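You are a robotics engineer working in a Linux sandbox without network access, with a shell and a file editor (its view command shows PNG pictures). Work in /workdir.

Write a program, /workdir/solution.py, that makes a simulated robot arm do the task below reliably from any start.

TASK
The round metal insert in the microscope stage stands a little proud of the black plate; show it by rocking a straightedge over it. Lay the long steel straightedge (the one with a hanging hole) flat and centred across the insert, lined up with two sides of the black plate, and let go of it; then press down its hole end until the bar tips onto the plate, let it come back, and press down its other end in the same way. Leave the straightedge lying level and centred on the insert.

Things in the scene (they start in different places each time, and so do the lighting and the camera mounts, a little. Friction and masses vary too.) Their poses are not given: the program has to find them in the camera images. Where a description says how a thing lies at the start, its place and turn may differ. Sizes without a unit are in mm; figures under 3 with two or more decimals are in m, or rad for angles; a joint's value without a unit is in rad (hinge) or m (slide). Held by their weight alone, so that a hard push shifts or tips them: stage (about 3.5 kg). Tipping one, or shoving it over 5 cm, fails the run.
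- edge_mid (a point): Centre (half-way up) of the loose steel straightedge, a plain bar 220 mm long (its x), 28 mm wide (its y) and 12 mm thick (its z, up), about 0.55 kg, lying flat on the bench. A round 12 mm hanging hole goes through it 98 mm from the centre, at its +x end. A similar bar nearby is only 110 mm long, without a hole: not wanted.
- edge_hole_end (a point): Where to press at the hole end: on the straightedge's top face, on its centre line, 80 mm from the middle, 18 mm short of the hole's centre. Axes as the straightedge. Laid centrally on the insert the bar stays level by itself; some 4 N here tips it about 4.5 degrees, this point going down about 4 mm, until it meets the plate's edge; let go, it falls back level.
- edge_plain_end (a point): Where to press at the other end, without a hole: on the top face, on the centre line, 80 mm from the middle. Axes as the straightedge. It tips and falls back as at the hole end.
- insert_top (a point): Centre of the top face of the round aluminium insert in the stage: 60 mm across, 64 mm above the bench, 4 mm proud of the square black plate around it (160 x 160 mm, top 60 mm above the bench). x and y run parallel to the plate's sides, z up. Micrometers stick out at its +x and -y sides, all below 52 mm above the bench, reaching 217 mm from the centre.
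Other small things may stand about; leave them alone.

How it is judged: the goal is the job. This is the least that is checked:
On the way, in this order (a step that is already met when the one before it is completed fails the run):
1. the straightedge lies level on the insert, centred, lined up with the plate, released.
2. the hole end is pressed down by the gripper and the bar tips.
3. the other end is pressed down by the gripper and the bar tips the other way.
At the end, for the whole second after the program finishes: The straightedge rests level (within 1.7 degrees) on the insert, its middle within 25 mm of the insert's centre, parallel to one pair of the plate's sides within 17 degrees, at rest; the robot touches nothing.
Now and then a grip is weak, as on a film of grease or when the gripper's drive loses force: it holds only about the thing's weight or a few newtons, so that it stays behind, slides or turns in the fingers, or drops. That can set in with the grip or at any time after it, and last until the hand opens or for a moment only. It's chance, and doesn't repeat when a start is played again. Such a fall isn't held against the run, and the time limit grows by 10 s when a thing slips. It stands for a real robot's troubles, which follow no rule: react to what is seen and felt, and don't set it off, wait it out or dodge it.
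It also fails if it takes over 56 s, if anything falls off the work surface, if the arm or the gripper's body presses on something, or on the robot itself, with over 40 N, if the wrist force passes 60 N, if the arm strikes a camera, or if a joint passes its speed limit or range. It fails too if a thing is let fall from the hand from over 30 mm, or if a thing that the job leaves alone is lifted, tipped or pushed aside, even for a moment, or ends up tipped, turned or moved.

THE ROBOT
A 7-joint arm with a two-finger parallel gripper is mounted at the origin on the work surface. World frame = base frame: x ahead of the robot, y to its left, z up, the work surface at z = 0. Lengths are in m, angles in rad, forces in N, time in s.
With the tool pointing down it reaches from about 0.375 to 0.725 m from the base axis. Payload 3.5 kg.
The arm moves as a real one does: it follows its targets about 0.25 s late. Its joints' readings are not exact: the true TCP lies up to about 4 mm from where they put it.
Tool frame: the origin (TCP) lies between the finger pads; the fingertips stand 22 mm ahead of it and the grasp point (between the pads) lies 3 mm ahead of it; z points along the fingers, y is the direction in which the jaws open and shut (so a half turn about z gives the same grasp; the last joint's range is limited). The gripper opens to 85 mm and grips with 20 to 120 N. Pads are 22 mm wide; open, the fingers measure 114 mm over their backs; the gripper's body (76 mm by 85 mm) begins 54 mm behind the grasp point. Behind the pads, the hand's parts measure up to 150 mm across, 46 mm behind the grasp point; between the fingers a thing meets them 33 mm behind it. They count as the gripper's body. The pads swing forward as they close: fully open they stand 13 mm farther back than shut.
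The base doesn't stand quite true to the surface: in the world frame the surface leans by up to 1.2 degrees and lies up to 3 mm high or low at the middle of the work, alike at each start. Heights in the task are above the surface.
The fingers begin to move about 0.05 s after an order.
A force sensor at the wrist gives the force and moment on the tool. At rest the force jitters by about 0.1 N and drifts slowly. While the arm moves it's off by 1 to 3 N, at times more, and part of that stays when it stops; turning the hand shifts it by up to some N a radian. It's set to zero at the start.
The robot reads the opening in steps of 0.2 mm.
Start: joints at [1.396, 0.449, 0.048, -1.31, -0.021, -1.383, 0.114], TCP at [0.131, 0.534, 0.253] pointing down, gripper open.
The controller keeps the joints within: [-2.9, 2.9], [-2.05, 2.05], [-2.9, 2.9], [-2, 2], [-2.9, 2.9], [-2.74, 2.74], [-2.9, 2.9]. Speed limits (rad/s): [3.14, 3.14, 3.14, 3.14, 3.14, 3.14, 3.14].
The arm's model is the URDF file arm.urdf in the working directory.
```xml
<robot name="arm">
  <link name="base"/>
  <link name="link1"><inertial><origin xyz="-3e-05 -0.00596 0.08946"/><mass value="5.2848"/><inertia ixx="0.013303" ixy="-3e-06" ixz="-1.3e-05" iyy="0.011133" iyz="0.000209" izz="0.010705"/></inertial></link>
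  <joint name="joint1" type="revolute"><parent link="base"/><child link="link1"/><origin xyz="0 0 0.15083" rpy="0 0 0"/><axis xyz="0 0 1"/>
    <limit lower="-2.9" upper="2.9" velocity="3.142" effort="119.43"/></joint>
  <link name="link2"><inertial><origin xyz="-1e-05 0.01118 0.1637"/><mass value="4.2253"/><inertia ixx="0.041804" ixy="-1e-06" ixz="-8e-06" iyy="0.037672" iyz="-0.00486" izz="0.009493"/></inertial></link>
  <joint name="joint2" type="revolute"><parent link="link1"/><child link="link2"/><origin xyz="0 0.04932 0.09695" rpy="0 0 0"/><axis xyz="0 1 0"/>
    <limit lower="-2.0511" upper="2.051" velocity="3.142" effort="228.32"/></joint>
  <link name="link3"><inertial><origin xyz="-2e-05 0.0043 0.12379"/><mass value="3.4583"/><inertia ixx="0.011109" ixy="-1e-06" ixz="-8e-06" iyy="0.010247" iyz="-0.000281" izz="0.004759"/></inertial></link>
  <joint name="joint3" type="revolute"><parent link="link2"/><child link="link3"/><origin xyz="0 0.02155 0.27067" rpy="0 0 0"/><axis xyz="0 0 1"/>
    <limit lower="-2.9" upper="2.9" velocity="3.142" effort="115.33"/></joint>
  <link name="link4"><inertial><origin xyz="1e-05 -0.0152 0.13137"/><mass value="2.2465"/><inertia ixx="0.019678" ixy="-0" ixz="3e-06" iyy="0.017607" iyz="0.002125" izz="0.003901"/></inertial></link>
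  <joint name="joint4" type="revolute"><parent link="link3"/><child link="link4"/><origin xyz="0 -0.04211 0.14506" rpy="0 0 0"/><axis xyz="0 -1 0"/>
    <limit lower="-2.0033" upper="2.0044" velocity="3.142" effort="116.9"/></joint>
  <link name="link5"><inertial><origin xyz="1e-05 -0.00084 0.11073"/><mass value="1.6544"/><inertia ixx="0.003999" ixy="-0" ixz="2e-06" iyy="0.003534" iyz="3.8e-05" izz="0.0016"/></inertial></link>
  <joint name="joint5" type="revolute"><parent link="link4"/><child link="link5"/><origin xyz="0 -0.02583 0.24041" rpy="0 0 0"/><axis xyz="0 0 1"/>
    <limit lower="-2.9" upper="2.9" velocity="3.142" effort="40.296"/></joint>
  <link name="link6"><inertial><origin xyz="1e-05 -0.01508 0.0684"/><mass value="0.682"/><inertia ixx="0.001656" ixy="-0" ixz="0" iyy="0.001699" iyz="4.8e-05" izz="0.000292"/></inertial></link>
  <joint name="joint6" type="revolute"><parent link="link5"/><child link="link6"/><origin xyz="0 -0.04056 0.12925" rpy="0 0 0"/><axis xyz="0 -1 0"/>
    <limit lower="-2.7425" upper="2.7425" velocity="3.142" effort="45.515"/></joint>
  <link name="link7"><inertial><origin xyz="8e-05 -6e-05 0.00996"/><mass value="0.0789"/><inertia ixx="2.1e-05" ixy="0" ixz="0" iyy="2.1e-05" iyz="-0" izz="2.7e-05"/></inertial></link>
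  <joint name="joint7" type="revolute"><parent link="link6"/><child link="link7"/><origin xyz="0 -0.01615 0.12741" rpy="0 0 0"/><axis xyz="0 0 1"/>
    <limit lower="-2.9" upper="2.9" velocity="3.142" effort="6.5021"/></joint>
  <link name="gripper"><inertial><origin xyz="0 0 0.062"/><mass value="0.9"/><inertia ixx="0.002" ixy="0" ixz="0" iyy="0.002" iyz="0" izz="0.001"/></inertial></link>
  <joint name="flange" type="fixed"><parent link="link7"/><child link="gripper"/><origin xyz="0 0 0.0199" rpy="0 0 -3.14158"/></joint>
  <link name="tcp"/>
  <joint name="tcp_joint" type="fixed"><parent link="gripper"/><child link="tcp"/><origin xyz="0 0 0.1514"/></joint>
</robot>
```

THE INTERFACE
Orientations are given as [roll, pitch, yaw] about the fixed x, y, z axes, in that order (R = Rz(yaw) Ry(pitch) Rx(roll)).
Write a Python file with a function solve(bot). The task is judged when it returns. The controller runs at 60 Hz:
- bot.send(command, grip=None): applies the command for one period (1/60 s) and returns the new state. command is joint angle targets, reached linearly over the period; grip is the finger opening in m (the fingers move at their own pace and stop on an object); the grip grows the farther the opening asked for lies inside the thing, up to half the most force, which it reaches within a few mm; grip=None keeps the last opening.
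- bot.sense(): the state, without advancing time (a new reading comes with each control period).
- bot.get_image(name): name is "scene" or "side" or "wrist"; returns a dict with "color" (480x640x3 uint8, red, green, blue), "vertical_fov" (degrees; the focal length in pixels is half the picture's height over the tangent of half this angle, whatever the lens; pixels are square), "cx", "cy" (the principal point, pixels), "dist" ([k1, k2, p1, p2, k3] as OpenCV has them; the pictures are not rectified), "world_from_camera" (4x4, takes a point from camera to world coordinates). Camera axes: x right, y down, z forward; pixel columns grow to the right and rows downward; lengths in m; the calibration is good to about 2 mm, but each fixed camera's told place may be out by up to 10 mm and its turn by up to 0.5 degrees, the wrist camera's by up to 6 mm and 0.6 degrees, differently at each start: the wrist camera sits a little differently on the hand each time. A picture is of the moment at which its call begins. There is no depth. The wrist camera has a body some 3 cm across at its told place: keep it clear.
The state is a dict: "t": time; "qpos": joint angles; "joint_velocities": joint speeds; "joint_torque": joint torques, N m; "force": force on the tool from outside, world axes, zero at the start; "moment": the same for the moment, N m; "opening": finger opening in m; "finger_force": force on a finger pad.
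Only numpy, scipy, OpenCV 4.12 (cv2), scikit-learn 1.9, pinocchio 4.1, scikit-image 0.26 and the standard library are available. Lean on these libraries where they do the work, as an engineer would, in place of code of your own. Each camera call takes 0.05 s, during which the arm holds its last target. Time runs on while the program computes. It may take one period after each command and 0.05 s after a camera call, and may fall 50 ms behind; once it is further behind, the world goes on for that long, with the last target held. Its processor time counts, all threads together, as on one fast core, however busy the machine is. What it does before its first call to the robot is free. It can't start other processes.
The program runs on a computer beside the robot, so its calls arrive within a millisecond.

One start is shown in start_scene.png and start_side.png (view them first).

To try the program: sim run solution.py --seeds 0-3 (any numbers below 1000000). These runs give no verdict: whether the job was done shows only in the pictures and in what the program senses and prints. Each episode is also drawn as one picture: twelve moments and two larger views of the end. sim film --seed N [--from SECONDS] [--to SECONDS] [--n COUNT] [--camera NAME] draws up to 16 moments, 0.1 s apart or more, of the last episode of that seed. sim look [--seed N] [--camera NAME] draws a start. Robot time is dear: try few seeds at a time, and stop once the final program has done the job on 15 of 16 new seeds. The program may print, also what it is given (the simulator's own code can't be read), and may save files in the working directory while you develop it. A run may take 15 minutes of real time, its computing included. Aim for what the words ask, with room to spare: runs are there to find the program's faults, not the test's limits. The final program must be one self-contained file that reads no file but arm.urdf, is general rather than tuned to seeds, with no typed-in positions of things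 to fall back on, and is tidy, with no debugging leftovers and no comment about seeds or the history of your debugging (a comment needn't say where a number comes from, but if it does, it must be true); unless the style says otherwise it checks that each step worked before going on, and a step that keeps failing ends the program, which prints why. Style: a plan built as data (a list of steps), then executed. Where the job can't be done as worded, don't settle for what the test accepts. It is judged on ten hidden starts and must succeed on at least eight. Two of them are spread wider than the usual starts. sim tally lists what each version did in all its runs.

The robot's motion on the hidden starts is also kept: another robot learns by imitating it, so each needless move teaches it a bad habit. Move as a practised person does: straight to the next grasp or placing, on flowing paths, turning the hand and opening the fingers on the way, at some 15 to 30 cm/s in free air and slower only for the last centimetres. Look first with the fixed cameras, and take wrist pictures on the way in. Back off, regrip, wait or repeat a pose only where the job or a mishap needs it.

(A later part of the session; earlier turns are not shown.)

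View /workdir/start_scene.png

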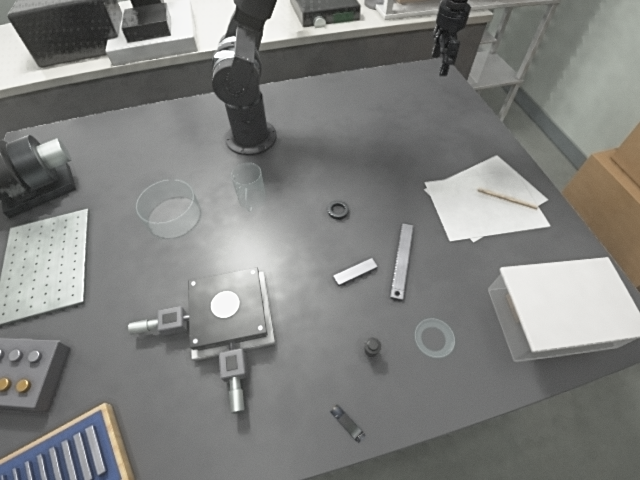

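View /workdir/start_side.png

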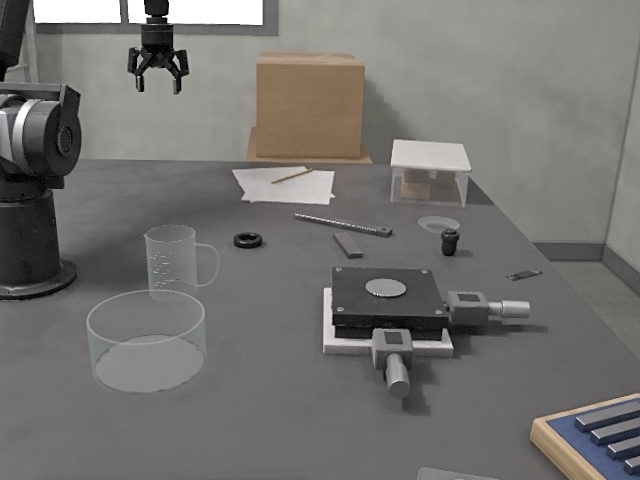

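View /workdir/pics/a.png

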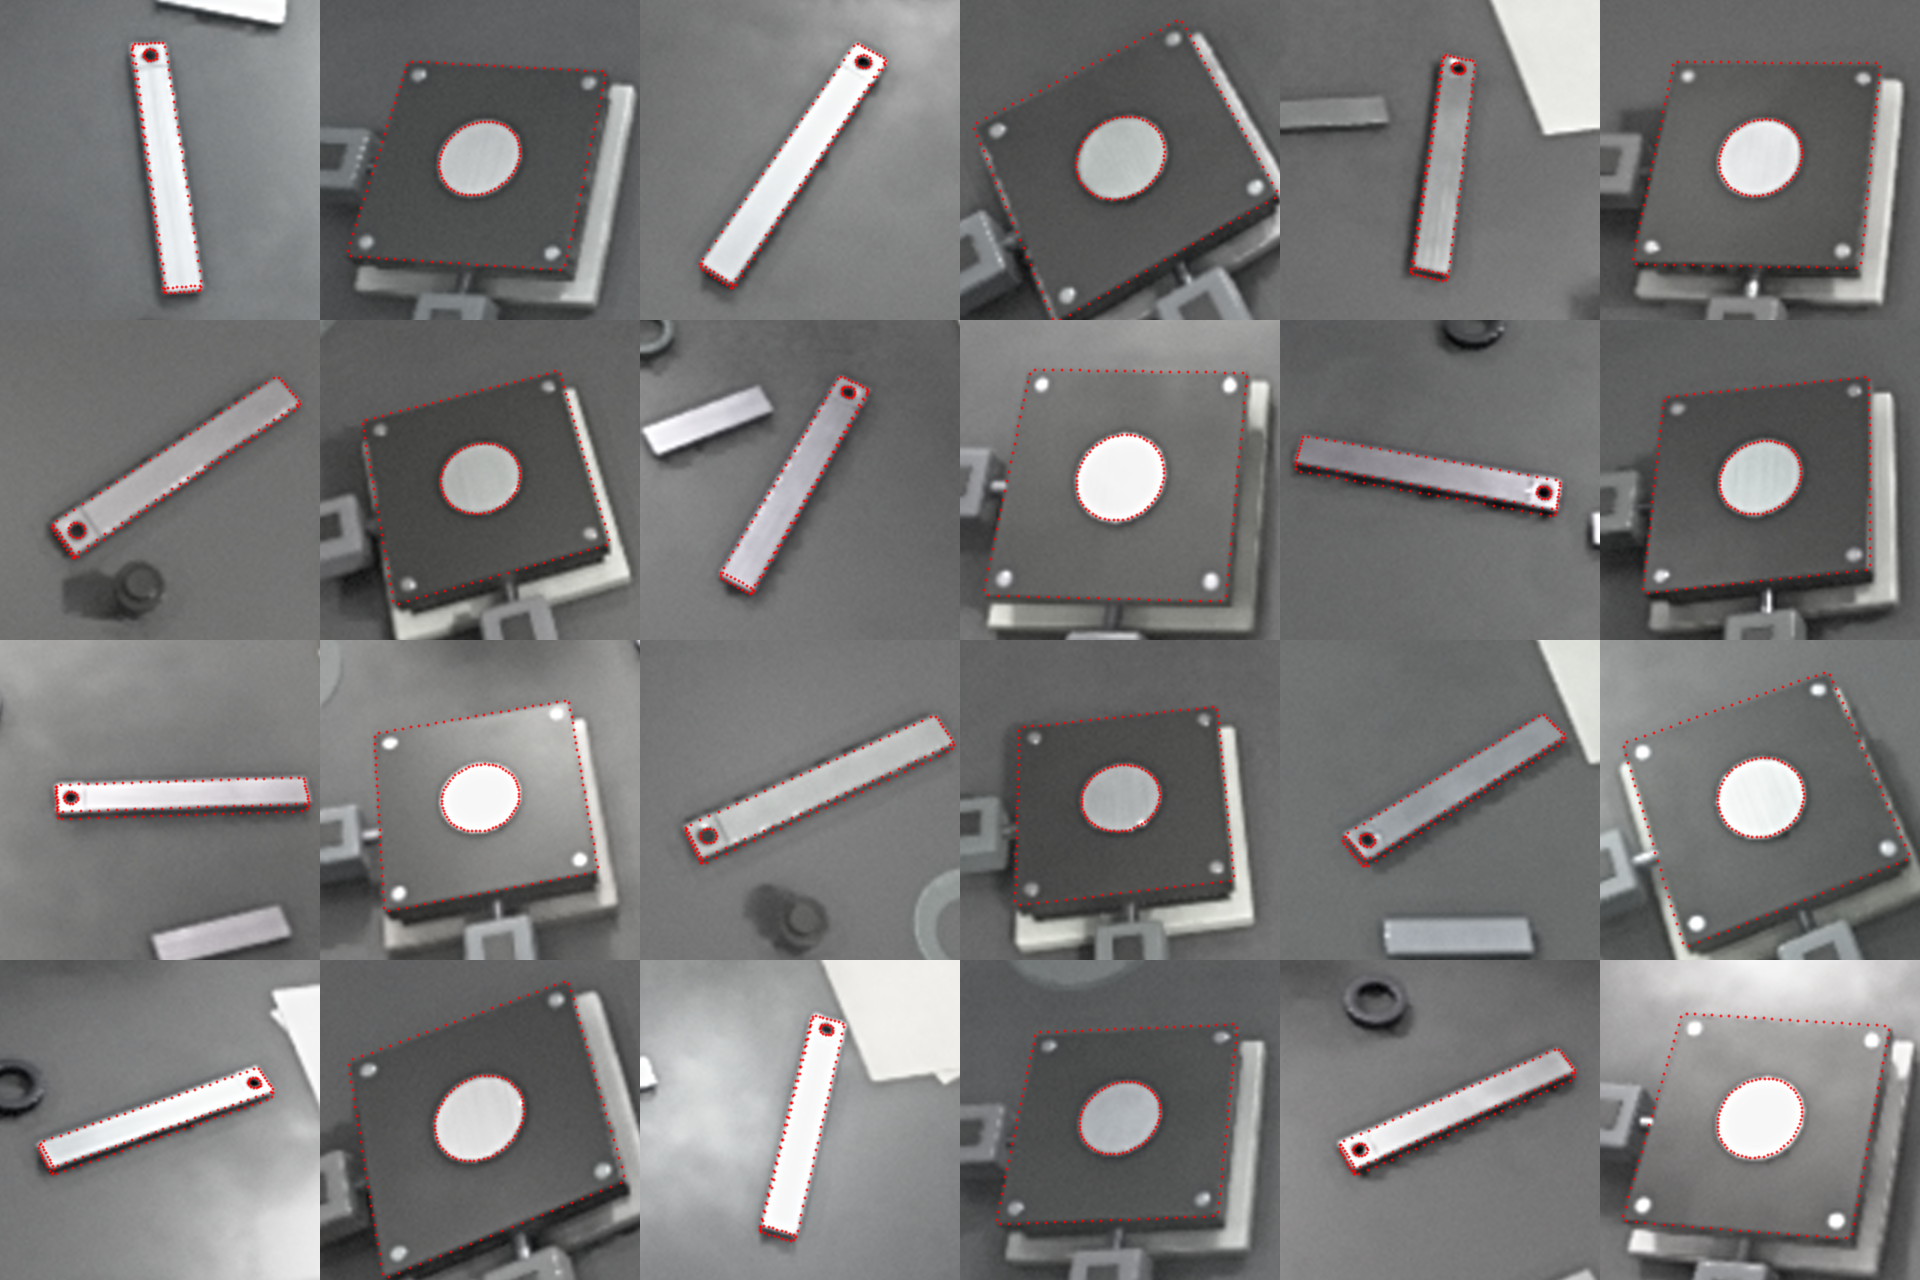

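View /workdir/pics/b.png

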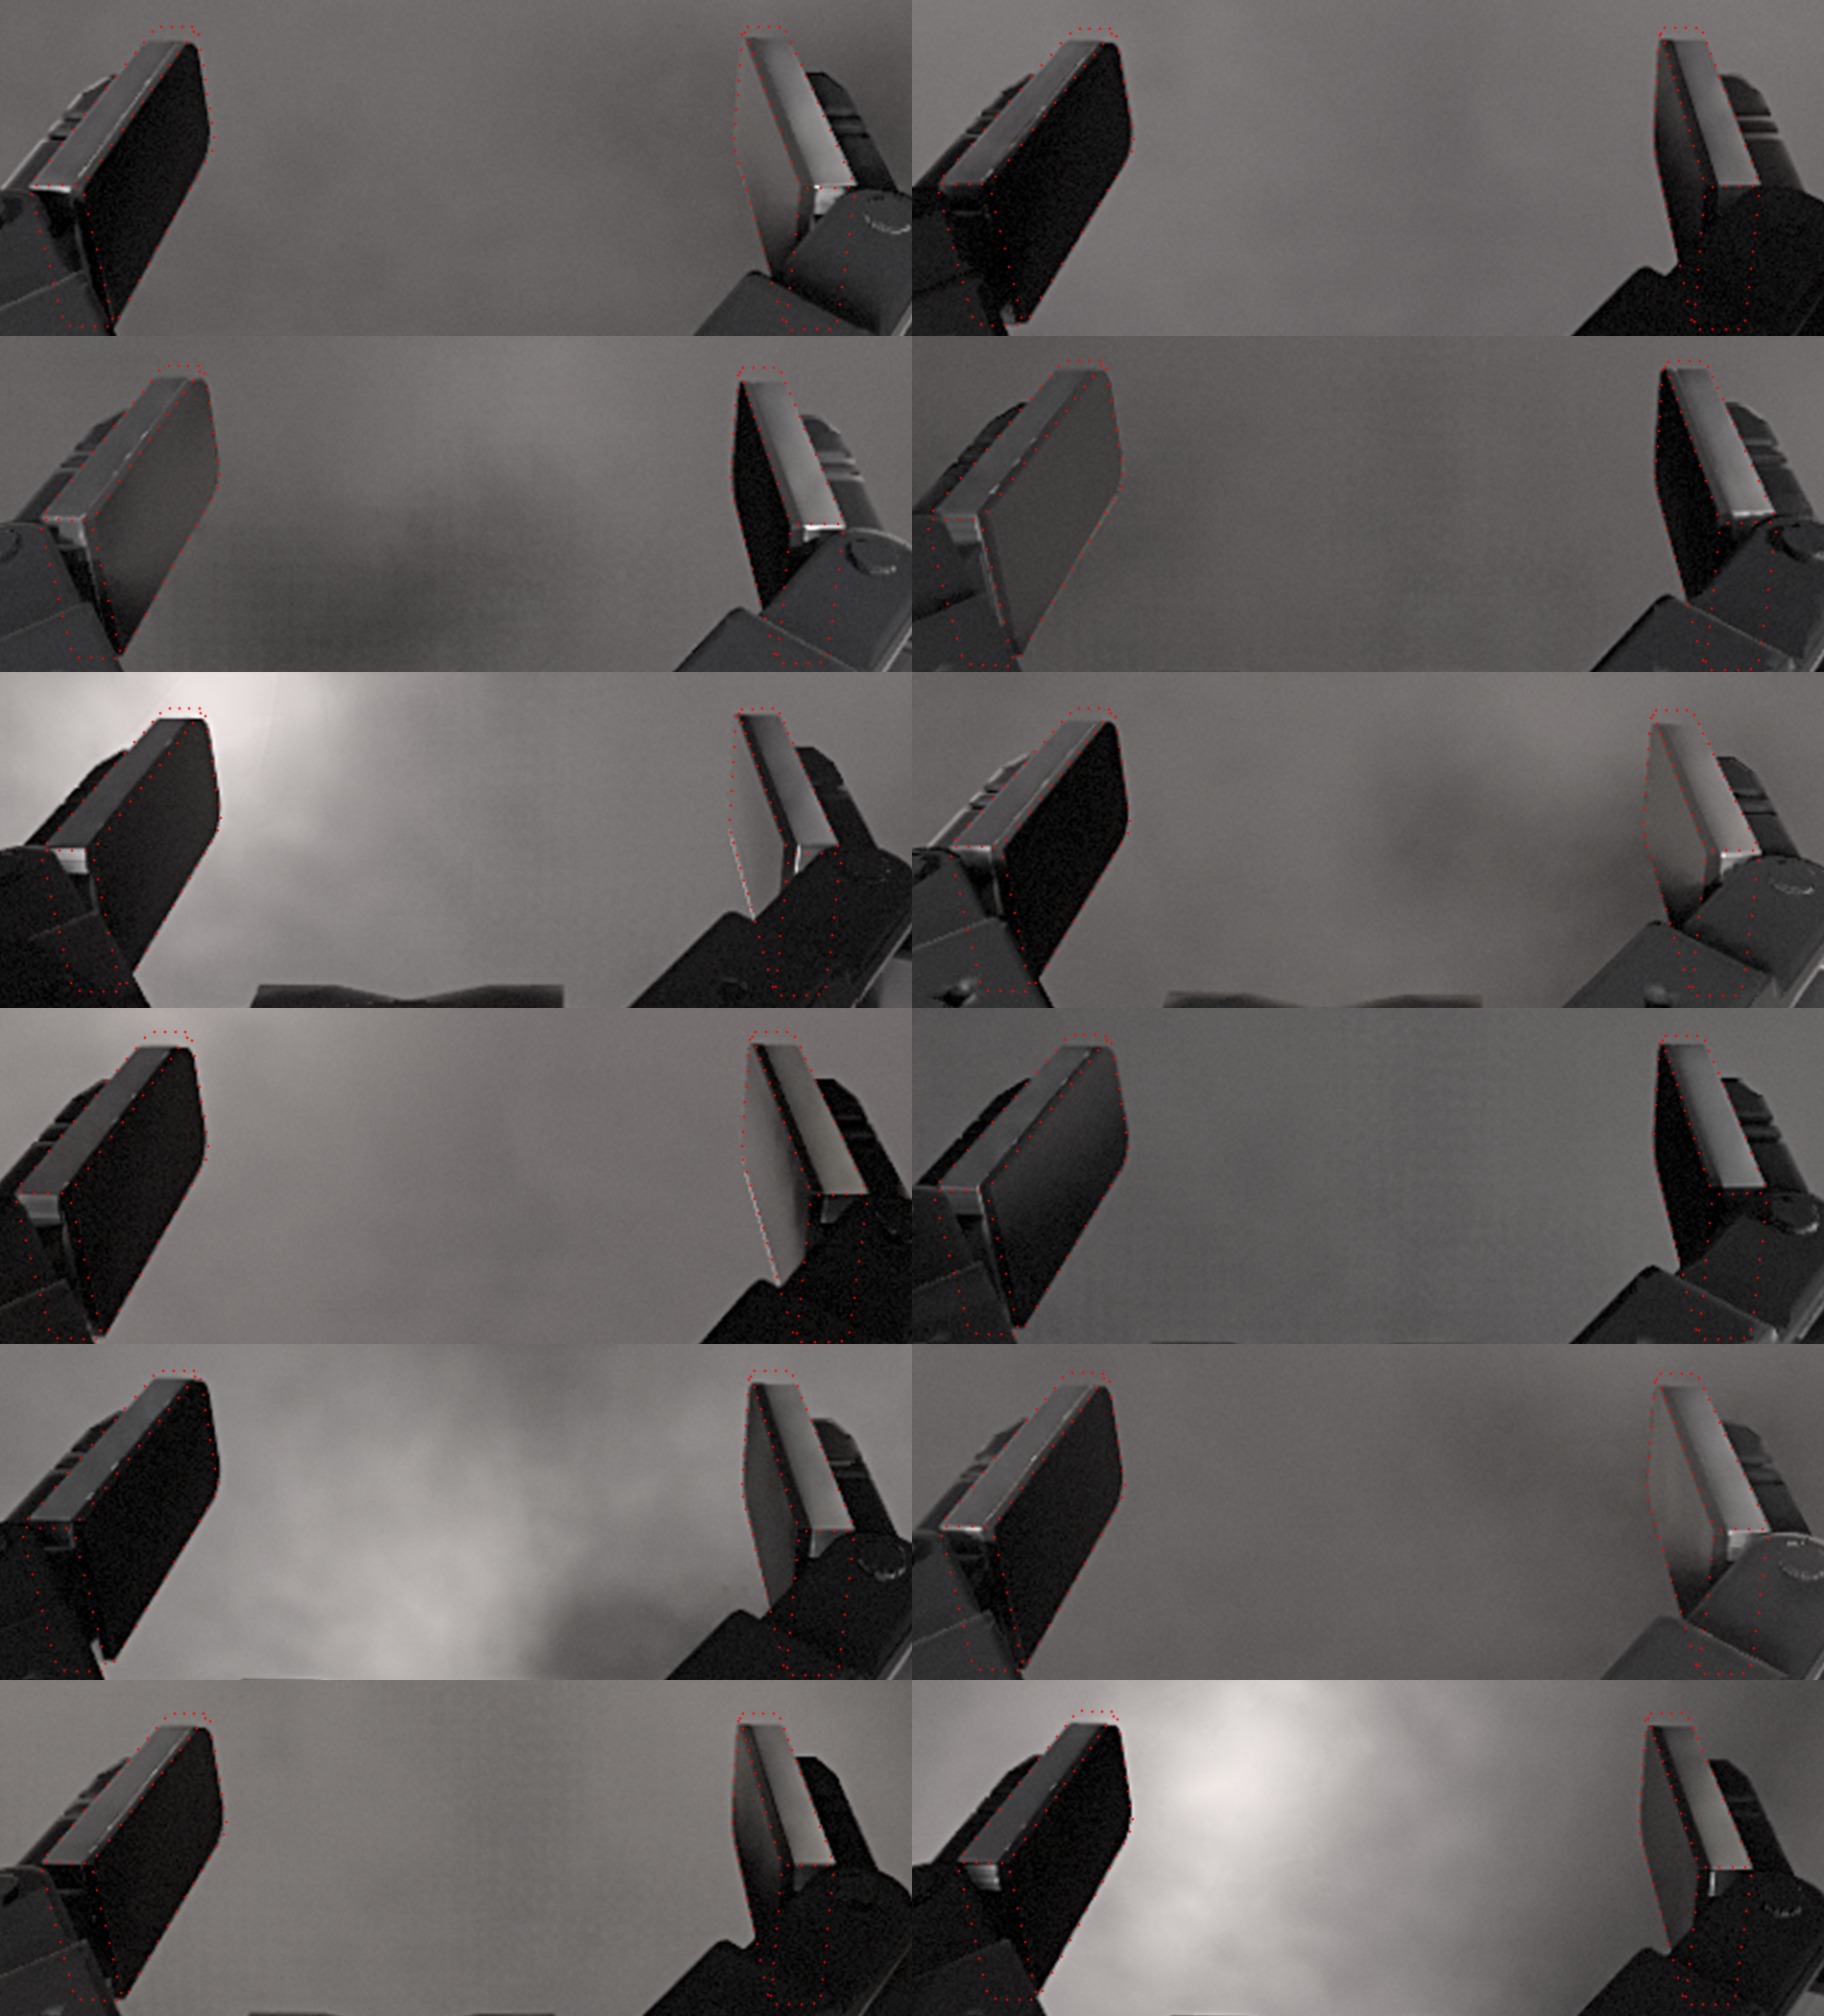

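```bash
cd /workdir; cat > ex_tail.py <<'E'

import pickle,time
FLIP=transform(rpy=(np.pi,0,0));DT=1/60
FL=[.01,.01,1e-5,1e-5,1e-5,.1]
def solve(bot):
    m=pin.buildModelFromUrdf('arm.urdf');d=m.createData();fid=m.getFrameId('tcp')
    def fk(q):
        pin.framesForwardKinematics(m,d,q);return d.oMf[fid].homogeneous@FLIP
    def ik(p,q):
        T=transform(p[:3],p[3:])
        for _ in range(3):
            H=fk(q);e=np.r_[T[:3,3]-H[:3,3],pin.log3(T[:3,:3]@H[:3,:3].T)]
            J=pin.computeFrameJacobian(m,d,q,fid,pin.LOCAL_WORLD_ALIGNED).copy();J[:,2]=0
            q=q+J.T@np.linalg.solve(J@J.T+1e-5*np.eye(6),e)
        return q
    L=[];I=[];S=dict(g=None,tag='')
    def shot(n,tag):
        s=bot.sense();r=bot.get_image(n);I.append((n,tag,s,r));return r
    sc=View(shot('scene','start'));shot('side','start');shot('wrist','start')
    p=bar_candidates(sc,.012,1)[0][0];b=fit([sc],BAR_EDGES,search(sc,BAR_EDGES,p,grid([.006,.006,0,0,0,.04],[7,9,1,1,1,7]),.6)[0],FL,(2,1.5,1.5))[0]
    st=fit([sc],STAGE_EDGES,stage_candidates(sc,1)[0][0],FL)[0]
    S['q']=bot.sense()['qpos'];H=fk(S['q']);S['p']=np.r_[H[:3,3],pin.rpy.matrixToRpy(H[:3,:3])]
    def tick(p):
        S['p']=p;S['q']=ik(p,S['q']);s=bot.send(S['q'],S['g']);L.append((S['tag'],p.copy(),S['q'],fk(s['qpos']),s));return s
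    def move(p,T,tag,shots=()):
        S['tag']=tag;a=S['p'];p=np.array(p);n=int(T*60)
        for i in range(1,n+1):
            u=i/n;tick(a+(p-a)*u**3*(10-15*u+6*u*u))
            if i in [int(k*n) for k in shots]:shot('wrist',tag+'_mv')
    def wait(T,tag):move(S['p'],T,tag)
    def touch(v,F,tag):
        S['tag']=tag;f0=bot.sense()['force'][2]
        for i in range(int(.03/v*60)):
            if tick(S['p']-[0,0,v*DT,0,0,0])['force'][2]-f0>F:break
    near=lambda a,r,k:a+np.round((r-a)/k)*k
    y=near(heading(b),.6,np.pi);bx=b[:2,3]
    try:
        move([*bx,.13,0,0,y],2.2,'bar',(.8,));wait(.6,'w');shot('wrist','bar')
        S['g']=.055;move([*bx,.08,0,0,y],.6,'bar',(1,));wait(.5,'w');shot('wrist','bar')
        move([*bx,.032,0,0,y],.7,'d');wait(.4,'w');touch(.008,4,'bench');z=L[-1][3][2,3]
        move([*bx,z+.006,0,0,y],.15,'bench');wait(.5,'bench');S['g']=.0;wait(1,'close');shot('wrist','held')
        move([*bx,.14,0,0,y],.9,'lift');y2=near(heading(st),np.clip(y,-1,1),np.pi/2);sx=st[:2,3]
        move([*sx,.14,0,0,y2],1.8,'stage',(.75,1));wait(.5,'w');shot('wrist','stage');shot('scene','stage');shot('side','stage')
        move([*sx,.1,0,0,y2],.6,'d');wait(.3,'w');touch(.008,6,'place');move(S['p']+[0,0,.002,0,0,0],.1,'place');wait(.4,'place')
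        S['g']=.05;wait(.6,'open');move([*sx,.125,0,0,y2],.5,'up');wait(.4,'w')
        for n in('wrist','scene','side'):shot(n,'laid')
        S['g']=0;u=np.array([np.cos(y2),np.sin(y2)]);move([*(sx-.08*u),.11,0,0,y2],.8,'go');wait(.4,'w');shot('wrist','pre');touch(.008,9,'press')
        for n in('wrist','scene','side'):shot(n,'press')
        move(S['p']+[0,0,.025,0,0,0],.4,'press');wait(.5,'press')
    finally:
        pickle.dump((L,I,b,st),open('data/ex_%d.pkl'%(b[0,3]*1000),'wb'))
E
cat vis.py ex_tail.py > ex.py; time sim run ex.py --seeds 2-4; ls data/ex* pics
```

```text
seed 2: ran (21.77 s, 0.22 s of it while the program computed)
  peaks (forces smoothed over 0.04 s; joint_speed as a share of its limit): {'wrist_N': 19.13, 'joint_speed': 0.34}
seed 3: ran (21.75 s, 0.3 s of it while the program computed)
  peaks (forces smoothed over 0.04 s; joint_speed as a share of its limit): {'wrist_N': 14.77, 'joint_speed': 0.46}
seed 4: ran (21.62 s, 0.25 s of it while the program computed)
  peaks (forces smoothed over 0.04 s; joint_speed as a share of its limit): {'wrist_N': 17.97, 'joint_speed': 0.38}
seed 2 drawn, picture: /workdir/pics/film_15_2.png
seed 3 drawn, picture: /workdir/pics/film_15_3.png
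seed 4 drawn, picture: /workdir/pics/film_15_4.png
3 run
data/ex_543.pkl
data/ex_557.pkl
data/ex_681.pkl

pics:
a.png
b.png
film_15_2.png
film_15_3.png
film_15_4.png
m_scene.png
m_side.png
m_wrist.png

real	0m36.194s
user	0m0.031s
sys	0m0.012s
```

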